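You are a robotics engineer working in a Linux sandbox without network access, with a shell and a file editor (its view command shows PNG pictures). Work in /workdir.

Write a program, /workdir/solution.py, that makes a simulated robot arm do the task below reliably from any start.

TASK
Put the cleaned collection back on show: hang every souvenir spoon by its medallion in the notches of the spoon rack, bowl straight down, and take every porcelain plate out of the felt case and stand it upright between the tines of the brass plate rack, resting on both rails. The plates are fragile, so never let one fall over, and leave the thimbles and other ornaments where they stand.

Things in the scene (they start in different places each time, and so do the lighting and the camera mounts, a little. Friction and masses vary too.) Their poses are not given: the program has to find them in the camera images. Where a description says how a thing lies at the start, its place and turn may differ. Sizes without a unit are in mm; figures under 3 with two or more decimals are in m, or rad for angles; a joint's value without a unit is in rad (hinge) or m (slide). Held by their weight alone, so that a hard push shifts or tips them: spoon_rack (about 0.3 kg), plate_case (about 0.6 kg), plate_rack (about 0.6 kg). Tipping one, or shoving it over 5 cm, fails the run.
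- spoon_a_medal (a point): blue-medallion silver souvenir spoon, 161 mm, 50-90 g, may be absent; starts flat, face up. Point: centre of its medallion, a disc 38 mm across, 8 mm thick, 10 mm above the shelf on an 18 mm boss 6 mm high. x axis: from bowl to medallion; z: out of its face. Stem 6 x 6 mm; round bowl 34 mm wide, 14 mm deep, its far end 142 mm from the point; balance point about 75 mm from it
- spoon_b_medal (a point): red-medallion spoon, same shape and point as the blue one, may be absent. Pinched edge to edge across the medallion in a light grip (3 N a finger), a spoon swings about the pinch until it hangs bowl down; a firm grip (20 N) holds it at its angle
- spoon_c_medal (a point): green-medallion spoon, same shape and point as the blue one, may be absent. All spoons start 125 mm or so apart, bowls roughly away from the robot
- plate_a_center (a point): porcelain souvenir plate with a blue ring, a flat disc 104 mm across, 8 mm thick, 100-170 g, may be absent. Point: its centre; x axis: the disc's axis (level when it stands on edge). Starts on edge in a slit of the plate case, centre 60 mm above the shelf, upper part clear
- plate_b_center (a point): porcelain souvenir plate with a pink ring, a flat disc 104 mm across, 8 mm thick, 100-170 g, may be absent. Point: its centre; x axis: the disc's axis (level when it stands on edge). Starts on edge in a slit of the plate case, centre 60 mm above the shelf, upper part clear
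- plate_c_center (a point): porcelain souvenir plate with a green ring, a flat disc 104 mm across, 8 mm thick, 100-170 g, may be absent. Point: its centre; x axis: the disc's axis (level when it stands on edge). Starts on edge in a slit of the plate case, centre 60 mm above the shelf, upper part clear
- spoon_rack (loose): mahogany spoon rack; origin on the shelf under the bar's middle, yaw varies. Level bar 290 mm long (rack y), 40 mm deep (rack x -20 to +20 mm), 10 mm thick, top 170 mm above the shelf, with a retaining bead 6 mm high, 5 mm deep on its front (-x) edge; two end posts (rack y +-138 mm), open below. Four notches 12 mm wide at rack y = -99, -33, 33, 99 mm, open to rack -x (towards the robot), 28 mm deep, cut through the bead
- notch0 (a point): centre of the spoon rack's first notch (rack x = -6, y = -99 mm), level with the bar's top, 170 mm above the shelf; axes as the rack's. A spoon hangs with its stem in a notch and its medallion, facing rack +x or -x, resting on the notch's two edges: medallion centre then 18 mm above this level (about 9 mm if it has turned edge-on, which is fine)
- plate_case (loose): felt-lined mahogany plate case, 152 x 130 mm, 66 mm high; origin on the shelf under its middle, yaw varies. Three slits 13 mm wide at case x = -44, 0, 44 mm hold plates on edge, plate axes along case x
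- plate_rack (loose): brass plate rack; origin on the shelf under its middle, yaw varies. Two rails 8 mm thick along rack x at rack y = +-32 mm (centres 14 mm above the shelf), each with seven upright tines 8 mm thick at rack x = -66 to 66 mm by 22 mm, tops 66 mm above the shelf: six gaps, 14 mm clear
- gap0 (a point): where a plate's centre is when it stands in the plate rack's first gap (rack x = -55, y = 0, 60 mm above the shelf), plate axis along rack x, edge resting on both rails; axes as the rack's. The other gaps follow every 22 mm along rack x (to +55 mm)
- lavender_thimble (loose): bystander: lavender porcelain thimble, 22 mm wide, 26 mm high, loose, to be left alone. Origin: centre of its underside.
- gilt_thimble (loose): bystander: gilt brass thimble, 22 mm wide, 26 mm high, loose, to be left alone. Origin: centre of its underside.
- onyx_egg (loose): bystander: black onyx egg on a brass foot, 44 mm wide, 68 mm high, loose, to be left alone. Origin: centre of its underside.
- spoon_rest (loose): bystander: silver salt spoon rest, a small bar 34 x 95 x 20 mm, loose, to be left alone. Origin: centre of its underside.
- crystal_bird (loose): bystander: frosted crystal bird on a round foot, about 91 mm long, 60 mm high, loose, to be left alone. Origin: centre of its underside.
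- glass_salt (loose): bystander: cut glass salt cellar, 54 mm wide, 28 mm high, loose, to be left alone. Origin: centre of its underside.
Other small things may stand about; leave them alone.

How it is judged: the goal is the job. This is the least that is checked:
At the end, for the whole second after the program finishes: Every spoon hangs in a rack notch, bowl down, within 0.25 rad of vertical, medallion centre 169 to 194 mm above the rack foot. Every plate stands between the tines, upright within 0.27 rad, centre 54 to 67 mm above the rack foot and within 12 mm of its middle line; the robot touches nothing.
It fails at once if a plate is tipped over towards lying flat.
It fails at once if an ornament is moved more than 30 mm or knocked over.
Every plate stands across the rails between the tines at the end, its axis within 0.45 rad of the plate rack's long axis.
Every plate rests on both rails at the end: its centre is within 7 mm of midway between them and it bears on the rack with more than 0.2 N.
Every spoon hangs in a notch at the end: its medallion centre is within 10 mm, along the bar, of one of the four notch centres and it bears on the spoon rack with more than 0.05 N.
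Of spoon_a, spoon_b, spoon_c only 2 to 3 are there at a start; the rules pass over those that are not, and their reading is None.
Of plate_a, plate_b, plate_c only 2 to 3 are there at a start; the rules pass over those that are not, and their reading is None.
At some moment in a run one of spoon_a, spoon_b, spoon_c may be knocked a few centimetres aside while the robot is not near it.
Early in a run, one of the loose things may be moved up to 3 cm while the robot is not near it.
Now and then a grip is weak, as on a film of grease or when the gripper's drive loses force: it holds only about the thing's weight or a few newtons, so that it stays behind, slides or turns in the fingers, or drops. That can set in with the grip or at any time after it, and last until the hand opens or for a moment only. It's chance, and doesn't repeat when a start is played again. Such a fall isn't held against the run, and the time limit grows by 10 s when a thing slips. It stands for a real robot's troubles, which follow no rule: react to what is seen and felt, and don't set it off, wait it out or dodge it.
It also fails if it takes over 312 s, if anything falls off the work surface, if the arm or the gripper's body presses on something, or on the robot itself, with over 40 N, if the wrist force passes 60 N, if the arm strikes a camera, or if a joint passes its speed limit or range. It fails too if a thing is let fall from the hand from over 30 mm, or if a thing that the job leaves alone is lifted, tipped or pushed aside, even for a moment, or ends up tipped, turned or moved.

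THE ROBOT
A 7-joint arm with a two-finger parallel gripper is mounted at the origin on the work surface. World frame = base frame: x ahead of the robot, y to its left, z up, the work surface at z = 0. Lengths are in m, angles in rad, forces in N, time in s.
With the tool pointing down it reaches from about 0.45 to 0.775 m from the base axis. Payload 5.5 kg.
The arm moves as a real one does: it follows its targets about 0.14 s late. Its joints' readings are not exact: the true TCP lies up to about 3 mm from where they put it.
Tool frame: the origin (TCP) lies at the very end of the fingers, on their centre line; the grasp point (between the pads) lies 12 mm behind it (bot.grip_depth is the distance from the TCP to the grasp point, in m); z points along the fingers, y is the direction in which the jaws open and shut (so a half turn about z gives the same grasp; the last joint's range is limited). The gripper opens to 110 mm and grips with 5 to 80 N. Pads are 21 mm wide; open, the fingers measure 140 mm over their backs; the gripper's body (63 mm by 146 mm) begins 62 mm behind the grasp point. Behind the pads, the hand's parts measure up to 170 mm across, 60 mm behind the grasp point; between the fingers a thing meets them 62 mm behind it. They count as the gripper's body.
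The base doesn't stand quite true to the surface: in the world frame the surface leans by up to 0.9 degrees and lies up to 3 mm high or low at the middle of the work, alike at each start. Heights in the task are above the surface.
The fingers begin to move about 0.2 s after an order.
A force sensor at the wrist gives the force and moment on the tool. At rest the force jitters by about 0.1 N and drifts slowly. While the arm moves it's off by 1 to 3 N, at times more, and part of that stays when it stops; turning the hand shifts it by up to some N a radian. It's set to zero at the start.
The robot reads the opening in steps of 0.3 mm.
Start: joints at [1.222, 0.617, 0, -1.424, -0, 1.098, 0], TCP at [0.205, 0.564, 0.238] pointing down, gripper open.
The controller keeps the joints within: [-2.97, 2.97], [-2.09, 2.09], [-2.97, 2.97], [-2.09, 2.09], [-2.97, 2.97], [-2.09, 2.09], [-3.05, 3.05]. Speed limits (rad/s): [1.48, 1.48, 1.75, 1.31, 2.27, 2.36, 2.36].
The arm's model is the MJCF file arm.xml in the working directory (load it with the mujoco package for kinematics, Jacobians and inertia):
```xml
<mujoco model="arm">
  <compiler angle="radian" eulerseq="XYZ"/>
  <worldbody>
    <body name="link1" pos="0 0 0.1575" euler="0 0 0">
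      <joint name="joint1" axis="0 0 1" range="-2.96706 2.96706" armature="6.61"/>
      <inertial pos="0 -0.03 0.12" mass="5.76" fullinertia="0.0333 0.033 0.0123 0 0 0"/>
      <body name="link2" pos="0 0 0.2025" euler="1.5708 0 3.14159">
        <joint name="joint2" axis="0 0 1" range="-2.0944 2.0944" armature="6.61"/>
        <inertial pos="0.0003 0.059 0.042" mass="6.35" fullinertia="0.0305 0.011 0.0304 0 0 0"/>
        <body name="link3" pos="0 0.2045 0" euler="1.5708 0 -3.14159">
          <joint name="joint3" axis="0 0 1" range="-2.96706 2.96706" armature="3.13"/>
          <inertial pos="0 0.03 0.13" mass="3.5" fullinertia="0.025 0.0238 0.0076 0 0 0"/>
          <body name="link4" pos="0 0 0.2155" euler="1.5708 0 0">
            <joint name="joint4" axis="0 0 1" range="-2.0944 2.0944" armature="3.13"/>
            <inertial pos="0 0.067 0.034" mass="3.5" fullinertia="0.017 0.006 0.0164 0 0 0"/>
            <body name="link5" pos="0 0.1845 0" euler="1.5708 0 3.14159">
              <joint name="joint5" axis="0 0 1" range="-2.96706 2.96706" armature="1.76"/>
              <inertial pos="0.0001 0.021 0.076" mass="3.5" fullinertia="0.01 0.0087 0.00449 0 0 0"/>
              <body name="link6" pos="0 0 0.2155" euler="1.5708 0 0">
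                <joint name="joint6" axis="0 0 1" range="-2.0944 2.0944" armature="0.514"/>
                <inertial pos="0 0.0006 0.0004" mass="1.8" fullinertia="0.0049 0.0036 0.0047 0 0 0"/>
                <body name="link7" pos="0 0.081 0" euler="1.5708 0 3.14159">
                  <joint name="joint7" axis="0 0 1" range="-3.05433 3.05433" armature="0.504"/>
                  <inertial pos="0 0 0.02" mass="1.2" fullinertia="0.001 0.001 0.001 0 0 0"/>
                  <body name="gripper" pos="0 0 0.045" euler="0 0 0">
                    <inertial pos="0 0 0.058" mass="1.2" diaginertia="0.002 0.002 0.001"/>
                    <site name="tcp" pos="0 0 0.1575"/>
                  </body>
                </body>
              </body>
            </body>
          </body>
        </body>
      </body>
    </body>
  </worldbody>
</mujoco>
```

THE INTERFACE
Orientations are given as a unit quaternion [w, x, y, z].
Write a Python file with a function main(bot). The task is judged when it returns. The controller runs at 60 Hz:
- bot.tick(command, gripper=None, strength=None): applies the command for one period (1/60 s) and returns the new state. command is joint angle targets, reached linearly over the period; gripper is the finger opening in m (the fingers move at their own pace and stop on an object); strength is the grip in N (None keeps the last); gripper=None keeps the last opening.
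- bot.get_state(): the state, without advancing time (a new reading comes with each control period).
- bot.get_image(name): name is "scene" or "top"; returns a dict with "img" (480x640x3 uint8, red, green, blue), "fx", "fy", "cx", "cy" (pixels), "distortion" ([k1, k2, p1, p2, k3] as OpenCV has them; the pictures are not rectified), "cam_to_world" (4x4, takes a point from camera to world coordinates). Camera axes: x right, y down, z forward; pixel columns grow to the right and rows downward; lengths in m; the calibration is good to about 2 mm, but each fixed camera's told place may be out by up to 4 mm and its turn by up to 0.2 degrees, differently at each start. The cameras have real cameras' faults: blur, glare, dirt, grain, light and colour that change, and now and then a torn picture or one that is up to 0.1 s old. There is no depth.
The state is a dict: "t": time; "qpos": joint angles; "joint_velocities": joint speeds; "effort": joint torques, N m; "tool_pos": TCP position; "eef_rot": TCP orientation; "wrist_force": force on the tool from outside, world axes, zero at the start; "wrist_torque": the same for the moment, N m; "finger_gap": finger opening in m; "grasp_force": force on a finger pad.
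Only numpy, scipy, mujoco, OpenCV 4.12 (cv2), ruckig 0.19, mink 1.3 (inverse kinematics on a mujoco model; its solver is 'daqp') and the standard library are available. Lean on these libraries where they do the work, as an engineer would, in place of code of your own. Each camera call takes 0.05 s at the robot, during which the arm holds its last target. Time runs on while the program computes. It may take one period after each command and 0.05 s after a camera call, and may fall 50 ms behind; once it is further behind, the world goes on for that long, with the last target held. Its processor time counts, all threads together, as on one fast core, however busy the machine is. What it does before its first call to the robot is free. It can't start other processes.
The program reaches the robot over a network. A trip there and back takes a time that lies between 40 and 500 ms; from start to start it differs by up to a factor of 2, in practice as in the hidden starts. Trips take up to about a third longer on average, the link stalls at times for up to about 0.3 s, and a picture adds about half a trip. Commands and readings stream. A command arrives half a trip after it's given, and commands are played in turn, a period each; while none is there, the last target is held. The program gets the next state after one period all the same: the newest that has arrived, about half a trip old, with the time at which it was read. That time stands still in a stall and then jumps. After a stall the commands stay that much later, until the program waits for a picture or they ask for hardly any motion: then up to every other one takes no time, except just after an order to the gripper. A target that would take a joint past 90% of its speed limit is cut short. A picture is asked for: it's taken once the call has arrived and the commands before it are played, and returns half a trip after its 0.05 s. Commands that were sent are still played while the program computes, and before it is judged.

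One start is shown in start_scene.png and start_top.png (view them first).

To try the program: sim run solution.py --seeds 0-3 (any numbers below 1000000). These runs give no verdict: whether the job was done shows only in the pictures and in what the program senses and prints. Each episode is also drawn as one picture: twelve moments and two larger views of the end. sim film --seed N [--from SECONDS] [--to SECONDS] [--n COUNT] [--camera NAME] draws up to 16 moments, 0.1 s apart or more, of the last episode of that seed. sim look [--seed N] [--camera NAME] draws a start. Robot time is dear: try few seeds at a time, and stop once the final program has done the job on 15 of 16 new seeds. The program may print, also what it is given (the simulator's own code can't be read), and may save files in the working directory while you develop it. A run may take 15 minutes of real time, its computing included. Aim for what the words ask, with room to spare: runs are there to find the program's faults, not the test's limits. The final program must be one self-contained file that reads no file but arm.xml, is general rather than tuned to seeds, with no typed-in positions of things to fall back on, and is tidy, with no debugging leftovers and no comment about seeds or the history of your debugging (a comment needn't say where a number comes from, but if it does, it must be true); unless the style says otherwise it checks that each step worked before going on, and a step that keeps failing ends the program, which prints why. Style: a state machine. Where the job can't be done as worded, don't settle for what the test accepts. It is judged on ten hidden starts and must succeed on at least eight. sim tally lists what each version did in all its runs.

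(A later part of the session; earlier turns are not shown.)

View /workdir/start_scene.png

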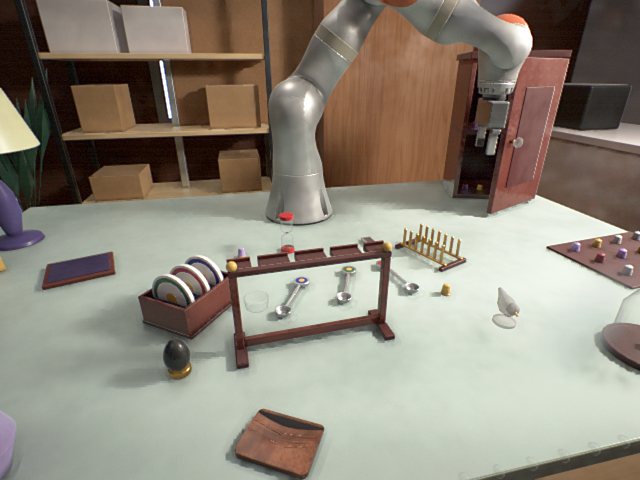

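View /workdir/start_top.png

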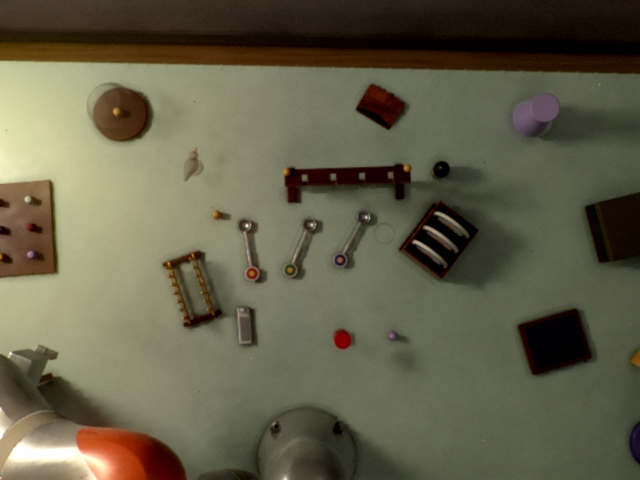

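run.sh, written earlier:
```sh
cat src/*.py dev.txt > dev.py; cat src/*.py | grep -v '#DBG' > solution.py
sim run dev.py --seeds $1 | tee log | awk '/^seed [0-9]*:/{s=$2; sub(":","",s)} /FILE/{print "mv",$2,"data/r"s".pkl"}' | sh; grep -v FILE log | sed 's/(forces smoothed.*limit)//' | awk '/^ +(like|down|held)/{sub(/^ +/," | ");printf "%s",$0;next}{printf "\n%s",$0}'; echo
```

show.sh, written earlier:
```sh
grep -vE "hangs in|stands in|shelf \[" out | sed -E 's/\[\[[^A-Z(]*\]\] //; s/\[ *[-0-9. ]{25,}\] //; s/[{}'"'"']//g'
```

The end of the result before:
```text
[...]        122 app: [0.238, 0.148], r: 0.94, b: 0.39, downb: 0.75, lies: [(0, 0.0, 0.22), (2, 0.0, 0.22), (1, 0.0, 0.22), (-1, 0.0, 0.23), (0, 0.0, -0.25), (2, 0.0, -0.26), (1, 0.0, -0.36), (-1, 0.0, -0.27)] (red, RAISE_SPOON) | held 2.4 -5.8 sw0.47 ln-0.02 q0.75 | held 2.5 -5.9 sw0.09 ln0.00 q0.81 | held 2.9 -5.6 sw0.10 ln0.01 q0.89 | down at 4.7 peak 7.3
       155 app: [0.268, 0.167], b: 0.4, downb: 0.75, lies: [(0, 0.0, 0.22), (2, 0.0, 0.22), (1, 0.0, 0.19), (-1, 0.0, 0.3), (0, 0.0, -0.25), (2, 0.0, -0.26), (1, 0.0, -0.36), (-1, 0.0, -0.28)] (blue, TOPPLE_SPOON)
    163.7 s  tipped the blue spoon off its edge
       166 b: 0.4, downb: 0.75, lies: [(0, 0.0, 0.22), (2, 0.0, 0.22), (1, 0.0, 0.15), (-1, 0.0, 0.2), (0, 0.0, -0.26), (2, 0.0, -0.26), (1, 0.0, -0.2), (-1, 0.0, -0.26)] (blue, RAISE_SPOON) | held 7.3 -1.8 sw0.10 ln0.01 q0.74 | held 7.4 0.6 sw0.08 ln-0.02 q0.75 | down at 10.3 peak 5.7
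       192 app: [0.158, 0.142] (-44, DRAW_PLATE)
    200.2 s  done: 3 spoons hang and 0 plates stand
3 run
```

```bash
cd /workdir && cat run.sh show.sh; cat src/70_job.py
```

```bash
cd /workdir && cat src/00_head.py src/10_models.py; grep -n 'dbg\|DBG' src/*.py; sim tally | tail -30
```

```text
cat src/*.py dev.txt > dev.py; cat src/*.py | grep -v '#DBG' > solution.py
python lint.py || exit
sim run dev.py --seeds $1 | tee log | awk '/^seed [0-9]*:/{s=$2; sub(":","",s)} /FILE/{print "mv",$2,"data/r"s".pkl"}' | sh; grep -v -e FILE -e drawn -e printed: log | sed 's/(forces smoothed.*limit)//' | awk '/^ +(like|down|held)/{sub(/^ +/," | ");printf "%s",$0;next}{printf "\n%s",$0}'; echo
grep -vE "hangs in|stands in|shelf \[" out | sed -E 's/\[\[[^A-Z(]*\]\] //; s/\[ *[-0-9. ]{25,}\] //; s/[{}'"'"']//g'
# ---------------------------------------------------------------- the job

LIGHT_GRIP, FIRM_GRIP, PLATE_STRENGTH = 5, 20, 12
CREEP = 3.5 * MM        # per second: slow enough to stop in time if a finger meets something rigid
MOST_FAILURES = 4       # of one step on one thing


class State(Enum):
    CALIBRATE = auto()
    SURVEY = auto()
    CHOOSE = auto()
    GRASP = auto()
    SLIDE_SPOON = auto()
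    TOPPLE_SPOON = auto()
    SHIFT_RACK = auto()
    RAISE_SPOON = auto()
    PLUMB_SPOON = auto()
    ENTER_NOTCH = auto()
    HANG_SPOON = auto()
    DRAW_PLATE = auto()
    CARRY_PLATE = auto()
    SEAT_PLATE = auto()
    RECOVER = auto()
    DONE = auto()


@dataclass
class Errand:
    """The thing being dealt with, and how far that has got."""
    thing: object                  # a spoon's colour, a plate's slit or a fixture's name
    grasp: Grasp
    model: list                    # what should still be in place when the hand arrives
    action: State
    retry: State = None            # where to resume after a failure that leaves the thing in the hand
    load: np.ndarray = field(default_factory=blocks)
    side: int = 1                  # 1 if the bowl lies ahead of the hand, -1 if behind
    face_up: bool = True
    pinch: np.ndarray = None       # the medallion's centre in the tool frame
    lean: float = 0.0
    notch: int = None
    gap: int = None
    seated: bool = False


class Job:
    """Each state has the method of its name, which returns the next state or raises StepFailed."""

    def __init__(self, bot):
        self.bot, self.kinematics, self.scene = bot, Kinematics(), Scene()
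        self.planner = Planner(self.scene, self.kinematics)
        self.arm = Arm(bot, self.kinematics)
        self.parked = at_height(self.arm.frame, SAFE_HEIGHT)   # at the start the arm hides nothing
        self.cameras, self.views, self.calibrated = {}, [], False
        self.colours, self.plate_count = set(), 0
        self.errand, self.way_out = None, []
        self.failures, self.notch_tries = Counter(), Counter()

    def run(self):
        state = State.CALIBRATE
        while state is not State.DONE:
            try:
                state = getattr(self, state.name.lower())()
            except StepFailed as failure:
                step = (state, self.errand and self.errand.thing)
                self.failures[step] += 1
                self.say(f"{state.name} failed: {failure}")
                if self.failures[step] >= MOST_FAILURES:
                    self.say(f"giving up, because {state.name} keeps failing")
                    return
                state = State.RECOVER
        self.say(f"done: {len(self.scene.hung)} spoons hang and {len(self.scene.racked)} plates stand")

    # Shared actions

    def say(self, text):
        print(f"{self.arm.state['t']:5.1f} s  {text}")

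    def look(self, name, count=3, backdrop=None):
        self.arm.settle()
        shots = [self.bot.get_image(name) for _ in range(count)]
        if name not in self.cameras:
            self.cameras[name] = Camera(shots[0])
        return View(self.cameras[name], [shot["img"] for shot in shots], backdrop)

    def look_at_hand(self, count=3):
        return self.look("scene", count, self.views[1])

    def still_there(self, model, occluders):
        """Whether a thing looks as it did in the survey. One picture may be faulty, so doubt calls for three."""
        return any(self.look_at_hand(count).likeness(self.views[1], model, self.hand_model() + occluders) > 0.65
                   for count in (1, 3))

    def hand_model(self):
        return placed(fingers_model(self.arm.gap) + HAND, self.arm.frame)

    def holding(self):
        return abs(self.arm.gap - self.errand.grasp.width) < 2.5 * MM

    def check_hold(self):
        if not self.holding():
            raise StepFailed(f"the thing is not in the hand (opening {self.arm.gap / MM:.1f} mm)")

    def travel(self, goal, load=NO_LOAD, speed=0.85, margin=15 * MM):
        """Up, across and down."""
        start = self.arm.frame
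        height = self.planner.route_height(start, goal, np.vstack([hand_blocks(self.arm.gap), load]), margin)
        if height > start[2, 3] + MM:
            self.arm.line(at_height(start, height))
        self.arm.swing(self.arm.solve(at_height(goal, height)), speed)
        if height > goal[2, 3]:
            self.arm.line(goal)

    def feel_to(self, goal, speed, limit=8.0):
        if not self.arm.line(goal, speed, self.arm.force_guard(limit), tolerance=0.04 * speed + 6e-4):
            raise StepFailed("met something on the way")

    def set_down(self, goal, speed, limit):
        """Lower what is held; returns whether it came to bear on something before the goal."""
        rest = self.arm.force(10)[2]
        arrived = self.arm.line(goal, speed, lambda: self.arm.force()[2] - rest > limit or not self.holding(), 1.5e-3)
        self.check_hold()
        return not arrived

    def withdraw(self):
        while self.way_out:
            self.arm.line(self.way_out.pop(0), 0.25)

    def confirm(self, name):
        """With something in the hand, make sure that a rack is where it was, and find it again if not."""
        model = placed(self.scene.model(name), self.scene.frame(name))
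        if not self.still_there(model, self.scene.occluders(name)):
            self.say(f"the {name} has moved")
            here = np.linalg.inv(self.scene.frame(name)) @ self.arm.frame
            self.travel(self.parked, self.errand.load, 0.4)
            self.views = [self.look("top"), self.look("scene")]
            self.scene.find_fixture(name, self.views)
            self.travel(self.scene.frame(name) @ here, self.errand.load, 0.4)
        self.check_hold()

    # Looking and choosing

    def calibrate(self):
        """Find the fixtures roughly, and show the fingers to each camera near them."""
        scene, arm = self.scene, self.arm
        self.travel(self.parked)
        self.views = [self.look("top"), self.look("scene")]
        arm.tick(gripper=50 * MM)
        for name in FIXTURES:
            scene.find_fixture(name, self.views[:1])
        scene.find_cased_plates(self.views[:1])
        shown = {"scene": [], "top": []}
        for name, backdrop, poses in (("scene", self.views[1], self.planner.showing_poses),
                                      ("top", self.views[0], self.planner.overhead_showing_poses)):
            for frame in poses(backdrop):
                self.travel(frame, margin=40 * MM)
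                shown[name].append((self.look(name, backdrop=backdrop), arm.target, arm.gap))
        scene.calibrate(self.views, self.kinematics, shown)
        self.calibrated = True
        return State.SURVEY

    def survey(self):
        """Park, find everything afresh, and see what became of the last errand."""
        scene, errand, before = self.scene, self.errand, self.views
        self.errand = None
        self.travel(self.parked)
        self.views = [self.look("top"), self.look("scene")]
        if errand and errand.notch is not None and scene.spoon_has_appeared(errand.notch, self.views, before):
            scene.hung[errand.notch] = errand.thing
            self.say(f"the {errand.thing} spoon hangs in the notch at {errand.notch} mm")
        if errand and errand.gap is not None:
            if (gap := scene.gap_filled(errand.gap, errand.seated, self.views[0], before[0])) is not None:
                scene.racked.add(gap)
                self.say(f"a plate stands in the gap at {gap} mm")
        for name in FIXTURES:
            if scene.rack_home is None or scene.likeness(name, self.views[0], before[0]) < 0.96:
                scene.find_fixture(name, self.views)
        if scene.rack_home is None:
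            scene.rack_home = scene.frame("spoon rack")
        scene.find_cased_plates(self.views)
        scene.find_spoons(self.views, self.colours)
        scene.find_clutter(self.views)
        self.colours |= {spoon.colour for spoon in scene.spoons}
        self.plate_count = max(self.plate_count, len(scene.cased))
        return State.CHOOSE

    def errands(self, room):
        """What could be done next with that much room to spare, best first; the grasp is None if it cannot."""
        scene, planner, rack = self.scene, self.planner, self.scene.frame("spoon rack")
        spoons = sorted(scene.spoons, key=planner.bowl_depth, reverse=True)
        trapped = [spoon for spoon in spoons if planner.trapped(spoon)]
        on_edge = [spoon for spoon in spoons if spoon.lie % 2]
        free = [spoon for spoon in spoons if not planner.trapped(spoon) and not spoon.lie % 2]

        def spoon_errand(spoon, plan, state):
            grasp = plan(spoon, room)
            ahead = grasp and np.cos(heading(grasp.approach[-1]) - heading(spoon.frame)) > 0
            return Errand(spoon.colour, grasp, spoon.model(), state, side=1 if ahead else -1,
                          face_up=spoon.lie == FACE_UP)

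        def rack_errand():
            return Errand("spoon rack", planner.rack_shift(room), placed(SPOON_RACK, rack), State.SHIFT_RACK)

        yield from (spoon_errand(spoon, planner.spoon_draw, State.SLIDE_SPOON) for spoon in trapped)
        if trapped and planner.bowl_depth(trapped[-1]) < FREED_BOWL:
            yield rack_errand()
        yield from (spoon_errand(spoon, planner.spoon_pick, State.RAISE_SPOON) for spoon in free)
        yield from (spoon_errand(spoon, planner.spoon_slide, State.SLIDE_SPOON) for spoon in free)
        yield from (spoon_errand(spoon, planner.spoon_topple, State.TOPPLE_SPOON) for spoon in on_edge)
        if trapped:
            yield rack_errand()
        if scene.cased and planner.best_gap() is not None:
            case = placed(scene.model("case"), scene.frame("case"))
            yield from (Errand(slit, planner.plate_pick(slit, room), case, State.DRAW_PLATE) for slit in scene.cased)

    def choose(self):
        scene = self.scene
        if not scene.spoons and not scene.cased:
            if len(scene.hung) < max(2, len(self.colours)) or len(scene.racked) < max(2, self.plate_count):
                raise StepFailed("a spoon or a plate is neither on show nor to be found")
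            return State.DONE
        self.errand = next((e for room in (4 * MM, 1.5 * MM) for e in self.errands(room) if e.grasp), None)
        if not self.errand:
            raise StepFailed("there is no room to take any of the remaining things")
        near = self.errand.grasp.approach[-1][:3, 3]
        if not self.doubted() and all(scene.has_changed(self.look("top", n), self.views[0], near) for n in (1, 3)):
            raise StepFailed("something has just moved")
        return State.TOPPLE_SPOON if self.errand.action is State.TOPPLE_SPOON else State.GRASP

    def doubted(self):
        """Whether a second look has been taken twice for this thing; a flicker must not hold up the job."""
        return self.failures[State.CHOOSE, self.errand.thing] + self.failures[State.GRASP, self.errand.thing] >= 2

    def grasp(self):
        arm, errand = self.arm, self.errand
        overhead, short, around = errand.grasp.approach
        arm.tick(gripper=errand.grasp.opening, strength=FIRM_GRIP)
        self.travel(overhead)
        self.way_out = [overhead]
        self.feel_to(short, 0.25, 12.0)
        occluders = self.scene.occluders("spoon rack" if errand.action is State.SHIFT_RACK else "case")
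        if not self.still_there(errand.model, occluders) and not self.doubted():
            raise StepFailed("it has moved")
        self.way_out = [short, overhead]
        if errand.action in (State.DRAW_PLATE, State.SHIFT_RACK):
            self.feel_to(around, 0.05)
        else:
            self.feel_to(around @ pose(z=-13 * MM), 0.03)
            self.feel_to(around @ pose(z=-8.5 * MM), CREEP, 3.0)
            self.feel_to(around, 0.015 if errand.face_up else CREEP, 4.0)
            if not errand.face_up:   # it lies so low that the finger tips must find the shelf
                arm.line(shifted(around, z=-6 * MM), CREEP / 2, arm.force_guard(2.5), 4e-4)
                arm.line(shifted(arm.frame, z=-0.5 * MM), CREEP, tolerance=4e-4)
        strengths = {State.DRAW_PLATE: PLATE_STRENGTH, State.RAISE_SPOON: LIGHT_GRIP}
        self.close_soundly(strengths.get(errand.action, FIRM_GRIP))
        self.check_hold()
        return errand.action

    def close_soundly(self, strength):
        """Close the fingers, and take hold afresh if the pads report less force than was ordered."""
        for tries_left in (2, 1, 0):
            self.arm.grip(0.0, strength)
            self.arm.wait(0.1)
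            if self.arm.state["grasp_force"] > 0.95 * strength or not self.holding() or not tries_left:
                return
            self.say("the grip is weak; taking hold again")
            self.arm.grip(self.errand.grasp.opening, strength)

    def recover(self):
        """Back out. What has been lifted and is still held is tried again; anything else is let go."""
        errand = self.errand
        carrying = errand and errand.retry and self.arm.gap > 3 * MM and self.arm.state["grasp_force"] > 0.2
        if errand and not carrying:
            self.arm.grip(errand.grasp.opening if errand.retry is None else self.arm.gap + 5 * MM, FIRM_GRIP)
        self.withdraw()
        if carrying:
            return errand.retry
        return State.SURVEY if self.calibrated else State.CALIBRATE

    # Spoons

    def slide_spoon(self):
        grasp = self.errand.grasp
        if len(grasp.onward) == 1:
            self.feel_to(grasp.onward[0], 0.05, 5.0)
        else:
            for frame in grasp.onward:
                self.way_out = [at_height(frame, SAFE_HEIGHT)]
                self.arm.line(frame, 0.03 if frame is grasp.onward[-1] else 0.25, tolerance=2e-3)
                self.check_hold()
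        self.way_out = list(grasp.leaving)
        self.check_hold()
        self.arm.grip(grasp.opening, FIRM_GRIP)
        self.withdraw()
        self.say(f"moved the {self.errand.thing} spoon to where it has more room")
        return State.SURVEY

    def topple_spoon(self):
        grasp = self.errand.grasp
        self.arm.tick(gripper=0.0, strength=FIRM_GRIP)
        self.travel(grasp.approach[0])
        self.way_out = [grasp.approach[0]]
        self.feel_to(grasp.approach[1], 0.2, 12.0)
        self.way_out = list(grasp.leaving)
        self.feel_to(grasp.onward[0], 0.05, 5.0)
        self.withdraw()
        self.say(f"tipped the {self.errand.thing} spoon off its edge")
        return State.SURVEY

    def shift_rack(self):
        """Lift the spoon rack's stretcher over the bowl of a trapped spoon."""
        there, = self.errand.grasp.onward
        self.feel_to(shifted(self.arm.frame, z=6 * MM), 0.03, 12.0)
        self.way_out = [at_height(there, SAFE_HEIGHT)]
        self.arm.line(shifted(there, z=6 * MM), 0.04, tolerance=1e-3)
        if not self.set_down(shifted(there, z=-3 * MM), CREEP, 2.5):
            raise StepFailed("the spoon rack did not come to rest on the shelf")
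        self.arm.grip(self.errand.grasp.opening, FIRM_GRIP)
        self.withdraw()
        self.say("moved the spoon rack to free a spoon that lay under it")
        return State.SURVEY

    def raise_spoon(self):
        errand = self.errand
        low, high = errand.grasp.onward
        self.feel_to(low, 0.06, 6.0)
        self.way_out, errand.retry, errand.load = [high], State.PLUMB_SPOON, dangling_blocks(errand.side)
        self.feel_to(high, 0.15)
        self.way_out = []
        self.check_hold()
        return State.PLUMB_SPOON

    def see_held_spoon(self, guesses=(0.0,)):
        view = self.look_at_hand()
        self.check_hold()
        occluders = self.hand_model() + placed(SPOON_RACK, self.scene.frame("spoon rack"))
        return held_spoon(view, self.arm.frame, (self.errand.side > 0) == self.errand.face_up, occluders, guesses)

    def plumb_spoon(self):
        """Friction in the pinch stops the swing short. Tilting the hand by that angle and back takes it out."""
        arm, errand = self.arm, self.errand
        near = (arm.frame + self.scene.notch(0))[:3, 3] / 2
        frame = self.planner.plumbing_pose(self.views[1], near, errand.side)
        self.travel(frame, errand.load, 0.3)
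        errand.pinch, swing, lean = self.see_held_spoon(errand.side * np.array([0.05, 0.25, 0.45]))
        tilt = 0.08
        for accepted in (0.12, 0.15):
            if errand.side * swing < accepted or tilt >= MOST_TILT:
                break
            tilt = np.clip(tilt + errand.side * swing, 0.36, MOST_TILT)
            arm.line(frame @ pose(pitch=-errand.side * tilt))
            arm.wait(0.2)
            arm.line(frame)
            errand.pinch, swing, lean = self.see_held_spoon()
        if abs(swing) > 0.3:
            raise StepFailed(f"the spoon stays {swing:.2f} rad from upright")
        errand.lean = np.clip(lean - np.clip(lean, -0.04, 0.04), -0.15, 0.15)
        return State.ENTER_NOTCH

    def hang_poses(self):
        """Tool poses in front of the notch, in it, and let down; the hand leans so that the spoon does not."""
        grip = pose(roll=-self.errand.lean) @ pose(*-self.errand.pinch)
        return [frame @ grip for frame in self.planner.hang_poses(self.errand.notch)]

    def enter_notch(self):
        errand = self.errand
        errand.notch, errand.load = self.planner.best_notch(self.notch_tries), HELD_SPOON
        self.notch_tries[errand.notch] += 1
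        self.travel(self.hang_poses()[0], errand.load, 0.3, 10 * MM)
        self.confirm("spoon rack")
        front, inside, _ = self.hang_poses()
        self.way_out = [front]
        self.feel_to(inside, 0.04, 4.0)
        if abs(self.see_held_spoon()[1]) > 0.38:
            raise StepFailed("the stem did not go into the notch")
        return State.HANG_SPOON

    def hang_spoon(self):
        front, inside, down = self.hang_poses()
        self.way_out = [inside, front]
        self.arm.line(shifted(down, z=3.5 * MM), 0.04, tolerance=1e-3)
        bead = self.scene.notch(self.errand.notch)[2, 3] - HUNG_HEIGHT + BAR_HEIGHT + 6 * MM
        if not self.set_down(at_height(down, min(bead, down[2, 3] - 3 * MM)), 5 * MM, 1.3):
            raise StepFailed("the medallion did not come to rest on the bar")
        self.arm.grip(self.errand.grasp.width + 6 * MM, LIGHT_GRIP)
        self.way_out = [at_height(down, SAFE_HEIGHT)]
        self.withdraw()
        return State.SURVEY

    # Plates

    def draw_plate(self):
        """Lift the plate out of its slit; if the grip weakens on the way, put it back."""
        arm, errand = self.arm, self.errand
        around, snagged = errand.grasp.approach[-1], arm.force_guard(10.0)
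        if not arm.line(shifted(around, z=0.125), 0.13,
                        lambda: snagged() or arm.state["grasp_force"] < 0.85 * PLATE_STRENGTH):
            self.way_out = [errand.grasp.approach[0]]
            self.check_hold()
            arm.line(shifted(around, z=2 * MM), 0.08, tolerance=2e-3)
            raise StepFailed("the grip went weak or the plate snagged, so it was put back")
        self.way_out, errand.retry, errand.load = [], State.CARRY_PLATE, HELD_PLATE
        self.check_hold()
        return State.CARRY_PLATE

    def carry_plate(self):
        self.errand.gap = self.planner.best_gap()
        self.travel(shifted(self.planner.seat(self.errand.gap), z=85 * MM), HELD_PLATE, 0.45, 10 * MM)
        self.confirm("plate rack")
        return State.SEAT_PLATE

    def seat_plate(self):
        """Lower the plate until the rails take its weight. If it lands on a tine, try a little to either side."""
        for aside in (0, 3, -3, 6, -6):
            seat = self.planner.seat(self.errand.gap + aside)
            self.way_out = [seat @ pose(z=-85 * MM)]
            if not (self.set_down(seat @ pose(z=-55 * MM), 0.06, 5.0)
                    or self.set_down(seat @ pose(z=-38 * MM), 0.02, 3.0)):
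                break
            self.arm.line(self.arm.frame @ pose(z=-15 * MM), 0.06)
        else:
            raise StepFailed("the plate does not go between the tines")
        if not (self.set_down(seat @ pose(z=-4 * MM), 0.04, 5.0) or self.set_down(seat @ pose(z=24 * MM), 6 * MM, 3.0)):
            raise StepFailed("the plate did not come to rest on the rails")
        self.errand.seated = True
        self.arm.grip(24 * MM, PLATE_STRENGTH)
        self.way_out = [at_height(seat, SAFE_HEIGHT)]
        self.withdraw()
        return State.SURVEY


def main(bot):
    cv2.setNumThreads(1)
    Job(bot).run()
```

```text
"""Hang the souvenir spoons in the spoon rack and stand the plates in the plate rack.

The notches and gaps leave less room than the cameras' and the arm's errors, so the program first
shows its fingers to both cameras and adjusts cameras, joints and shelf to one another. Things are
then located by drawing their models over the pictures. `Job` is the state machine that does the work.
Lengths are in m, angles in rad, forces in N; a pose is a 4x4 matrix.
"""
import itertools
from collections import Counter, deque
from dataclasses import dataclass, field
from enum import Enum, auto
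from functools import partial
from typing import NamedTuple

import cv2
import mink
import mujoco
import numpy as np
import ruckig
from scipy.interpolate import CubicSpline
from scipy.optimize import least_squares
from scipy.spatial import ConvexHull
from scipy.spatial.transform import Rotation

MM = 1e-3


class StepFailed(Exception):
    """A step did not have the effect that it should."""


# ---------------------------------------------------------------- poses

def pose(x=0.0, y=0.0, z=0.0, yaw=0.0, pitch=0.0, roll=0.0):
    (cy, cp, cr), (sy, sp, sr) = np.cos([yaw, pitch, roll]), np.sin([yaw, pitch, roll])
    return np.array([[cy * cp, cy * sp * sr - sy * cr, cy * sp * cr + sy * sr, x],
                     [sy * cp, sy * sp * sr + cy * cr, sy * sp * cr - cy * sr, y],
                     [-sp, cp * sr, cp * cr, z],
                     [0.0, 0.0, 0.0, 1.0]])


def tool(position, yaw, tilt=0.0):
    """Tool pose with the jaws across the heading `yaw` and the fingers tilted from down towards it."""
    return pose(*position, yaw, np.pi - tilt)


def shifted(frame, x=0.0, y=0.0, z=0.0):
    return pose(x, y, z) @ frame


def to_world(frame, points):
    return np.asarray(points) @ frame[:3, :3].T + frame[:3, 3]


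def to_local(frame, points):
    return (np.asarray(points) - frame[:3, 3]) @ frame[:3, :3]


def heading(frame):
    """Yaw of a pose whose y axis is about level."""
    return np.arctan2(-frame[0, 1], frame[1, 1])


def wrap(angle, period=2 * np.pi):
    return (angle + period / 2) % period - period / 2


def between(start, end, spacing):
    """Poses along the straight way from start to end, both included."""
    turn = Rotation.from_matrix(start[:3, :3].T @ end[:3, :3]).as_rotvec()
    length = max(np.linalg.norm((end - start)[:3, 3]), 0.25 * np.linalg.norm(turn))
    shares = np.linspace(0, 1, 2 + int(length / spacing))
    frames = start + shares[:, None, None] * (end - start)
    frames[:, :3, :3] = start[:3, :3] @ Rotation.from_rotvec(np.outer(shares, turn)).as_matrix()
    return list(frames)


# ---------------------------------------------------------------- models

class Part(NamedTuple):
    """A convex piece in one shade. With a normal, it shows from that side only."""
    corners: np.ndarray
    shade: int
    normal: np.ndarray = None


# The builders take mm. A model is a list of parts, in which later ones cover earlier ones.

def box(xs, ys, zs, shade=0):
    return [Part(np.array(list(itertools.product(xs, ys, zs))) * MM, shade)]


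def faceted_box(*spans, shade=0):
    """A box whose faces have a shade for each axis."""
    corners = box(*map(sorted, spans))[0].corners
    return [Part(corners[side * (corners - corners.mean(0))[:, axis] > 0], shade + axis, side * np.eye(3)[axis])
            for axis in range(3) for side in (-1, 1)]


def disc(centre, radius, axis, thickness=0.0, shade=0, facing=0):
    turn = np.linspace(0, 2 * np.pi, 12 + int(radius), endpoint=False)[:, None]
    normal, u, v = np.roll(np.eye(3), -axis, axis=0)
    rim = centre + radius * (np.cos(turn) * u + np.sin(turn) * v)
    corners = np.vstack([rim - normal * thickness / 2, rim + normal * thickness / 2])
    return [Part(corners * MM, shade, facing * normal if facing else None)]


def rod(start, end, radius, shade=0):
    around = np.array([d for d in itertools.product(range(-2, 3), repeat=3) if 2 in np.abs(d)])
    around = radius * around / np.linalg.norm(around, axis=1, keepdims=True)
    return [Part(np.vstack([start + around, end + around]) * MM, shade)]


def placed(model, frame):
    return [Part(to_world(frame, p.corners), p.shade, None if p.normal is None else frame[:3, :3] @ p.normal)
            for p in model]


NOTCHES = (-99, -33, 33, 99)
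GAPS = (-55, -33, -11, 11, 33, 55)
SLITS = (-44, 0, 44)
PLATE_HEIGHT = 60 * MM     # of a plate's centre, in the case and in the rack alike
FACE_UP, FACE_DOWN = 0, 2  # quarter turns of a lying spoon about its stem; at 1 and -1 it is on edge
LYING_HEIGHT = {FACE_UP: 10 * MM, FACE_DOWN: 4 * MM, 1: 18.5 * MM, -1: 18.5 * MM}   # of the medallion's centre
BAR_HEIGHT = 170 * MM
HUNG_HEIGHT = 188 * MM
HUNG_DEPTH = -5 * MM       # rack x of a hung medallion, between the bead and the notch's end


def spoon_rack_model():
    """Stretcher, feet, posts, notched bar and knobs; the bar is drawn as slim as blur makes it look."""
    model = box((7, 18), (-138, 138), (15.5, 29)) + box((7, 18), (-138, 138), (29, 29), 1)
    for y in (-138, 138):
        foot = (-32, 55), (y - 11.5, y + 11.5)
        model += box(*foot, (0, 9.5)) + box(*foot, (9.5, 9.5), 1) + box((5, 18), (y - 5.6, y + 5.6), (9.5, 160))
    model += box((8.6, 19.4), (-144.4, 144.4), (160.6, 169.4), 2)
    edges = [-144.4] + [y + side for y in NOTCHES for side in (-6.6, 6.6)] + [144.4]
    for ys in zip(edges[::2], edges[1::2]):
        model += box((-19.4, 9), ys, (160.6, 169.4), 2) + box((-19.4, -15), ys, (169, 175.4), 4)
    for y in (-138, 138):
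        model += rod((12, y, 178.4), (12, y, 178.4), 8.6, 3)
    return model


def plate_rack_model():
    model = box((-86, -72), (-49, 49), (0, 10)) + box((72, 86), (-49, 49), (0, 10))
    for y in (-32, 32):
        model += rod((-80, y, 14), (80, y, 14), 4, 1)
    tines = list(itertools.product(range(-66, 67, 22), (-32, 32)))
    for x, y in tines:
        model += rod((x, y, 18), (x, y, 62), 4, 2)
    for x, y in tines:
        model += rod((x, y, 63), (x, y, 63), 3, 3)
    return model


def plate_model(lowest=-52):
    """A plate with its axis along x, cut off below the height `lowest`."""
    model = disc((0, 0, 0), 52, 0, 8, shade=4)
    for side in (-1, 1):
        for radius, shade in ((52, 5), (47, 6), (37, 5), (12, 7)):
            model += disc((4 * side, 0, 0), radius, 0, shade=shade, facing=side)
    return [part._replace(corners=np.maximum(part.corners, (-1, -1, lowest * MM))) for part in model]


def case_model(plates):
    """The case, with a plate at each (x, y)."""
    model = box((-75.5, 75.5), (-64.5, 64.5), (0, 8), 8) + faceted_box((-75.5, 75.5), (-59, 59), (8, 66))
    model += box((-71, 71), (-55, 55), (66, 66), 3)
    for x, y in plates:
        model += placed(PLATE_TOP, pose(x * MM, y * MM, PLATE_HEIGHT))
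    return model


def fingers_model(gap):
    inner = gap / MM / 2
    model = []
    for side in (-1, 1):
        model += box((-10.5, 10.5), (side * (inner + 0.6), side * (inner + 3.5)), (-26, 0))
    for side, shade in ((-1, 1), (1, 4)):
        model += faceted_box((-9.5, 9.5), (side * (inner + 3.5), side * (inner + 14.3)), (-60, 0), shade=shade)
    return model


SPOON_RACK, PLATE_RACK = spoon_rack_model(), plate_rack_model()
PLATE, PLATE_TOP, PLATE_RIM = plate_model(), plate_model(lowest=4), plate_model(lowest=20)[:1]
MEDALLION = (disc((0, 0, -7), 9, 2, 6) + disc((0, 0, 0), 19, 2, 8) + disc((0, 0, 4), 19, 2, shade=1, facing=1)
             + disc((0, 0, 4.5), 13.5, 2, shade=2, facing=1) + disc((0, 0, 5), 7, 2, shade=3, facing=1)
             + disc((0, 0, -4), 19, 2, shade=1, facing=-1) + disc((0, 0, -7), 9, 2, 6, shade=2, facing=-1)
             + disc((0, 0, -10), 9, 2, shade=3, facing=-1))
BOWL = [Part(np.vstack([disc((-125, 0, z), r, 2)[0].corners for z, r in ((4, 17), (-4, 14), (-10, 5))]), 5)]
STEM = box((-108, -18), (-3, 3), (-3, 3), 4)
SPOON = BOWL + STEM + MEDALLION
KNUCKLES = box((-16, 16), (-85, 85), (-160, -52))
HAND = box((-32, 32), (-75, 75), (-160, -64)) + box((-70, 70), (-70, 70), (-350, -160))


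src/40_survey.py:166:    print('      held', '%.1f %.1f sw%.2f ln%.2f q%.2f' % (x * 1e3, z * 1e3, swing, lean, quality))  #DBG
src/40_survey.py:184:    dbg: dict = field(default_factory=dict)  #DBG
src/40_survey.py:225:        self.dbg['app'] = [round(float(change[views[1].pixels_of(part, rack)].mean()), 3) for part in parts]  #DBG
src/40_survey.py:232:        self.dbg['app'] = round(float(scores[aimed_at]), 2)  #DBG
src/40_survey.py:266:        self.dbg['hands'] = len(hands)  #DBG
src/40_survey.py:334:            self.dbg.setdefault('lies', []).append((lie, *np.round([quality, bowl - medallion], 2).tolist()))  #DBG
src/40_survey.py:340:            self.dbg[colour[0]] = round(float(score), 2)  #DBG
src/40_survey.py:346:            self.dbg['down' + colour[0]] = round(float(score), 2)  #DBG
src/40_survey.py:376:        self.dbg['salt'] = round(float(scores.max()), 2), rim.reshape(-1,3)[scores.argmax(),:2].round(2)  #DBG
versions 1-3: 51 runs
version 4, exp2.py: 3 runs, on seeds 0,2,4; peak wrist force 7 N, highest fall 0 mm, largest shift of a thing to be left alone 0 mm
version 5, exp3.py: 1 runs, on seeds 2; peak wrist force 5 N, highest fall 0 mm, largest shift of a thing to be left alone 0 mm
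version 6, exp3.py: 1 runs, on seeds 2; peak wrist force 62 N, highest fall 0 mm, largest shift of a thing to be left alone 0 mm
version 7, exp3.py: 1 runs, on seeds 2; peak wrist force 15 N, highest fall 0 mm, largest shift of a thing to be left alone 0 mm
version 8, dev.py: 2 runs, on seeds 2,4; peak wrist force 18 N, highest fall 0 mm, largest shift of a thing to be left alone 0 mm
version 9, dev.py: 4 runs, on seeds 1-2,5,23; peak wrist force 23 N, highest fall 168 mm, largest shift of a thing to be left alone 1 mm
version 10, dev.py: 3 runs, on seeds 5,8,43; peak wrist force 11 N, highest fall 0 mm, largest shift of a thing to be left alone 0 mm
version 11, dev.py: 4 runs, on seeds 1,8,33,43; peak wrist force 26 N, highest fall 0 mm, largest shift of a thing to be left alone 3 mm
version 12, dev.py: 8 runs, on seeds 100-107; peak wrist force 11 N, highest fall 0 mm, largest shift of a thing to be left alone 0 mm
version 13, dev.py: 4 runs, on seeds 43,100-101,105; peak wrist force 22 N, highest fall 10 mm, largest shift of a thing to be left alone 0 mm
version 14, dev.py: 2 runs, on seeds 101-102; peak wrist force 10 N, highest fall 45 mm, largest shift of a thing to be left alone 6 mm
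version 15, dev.py: 3 runs, on seeds 101-103; peak wrist force 10 N, highest fall 60 mm, largest shift of a thing to be left alone 1 mm
The program as it stands hasn't run.
```

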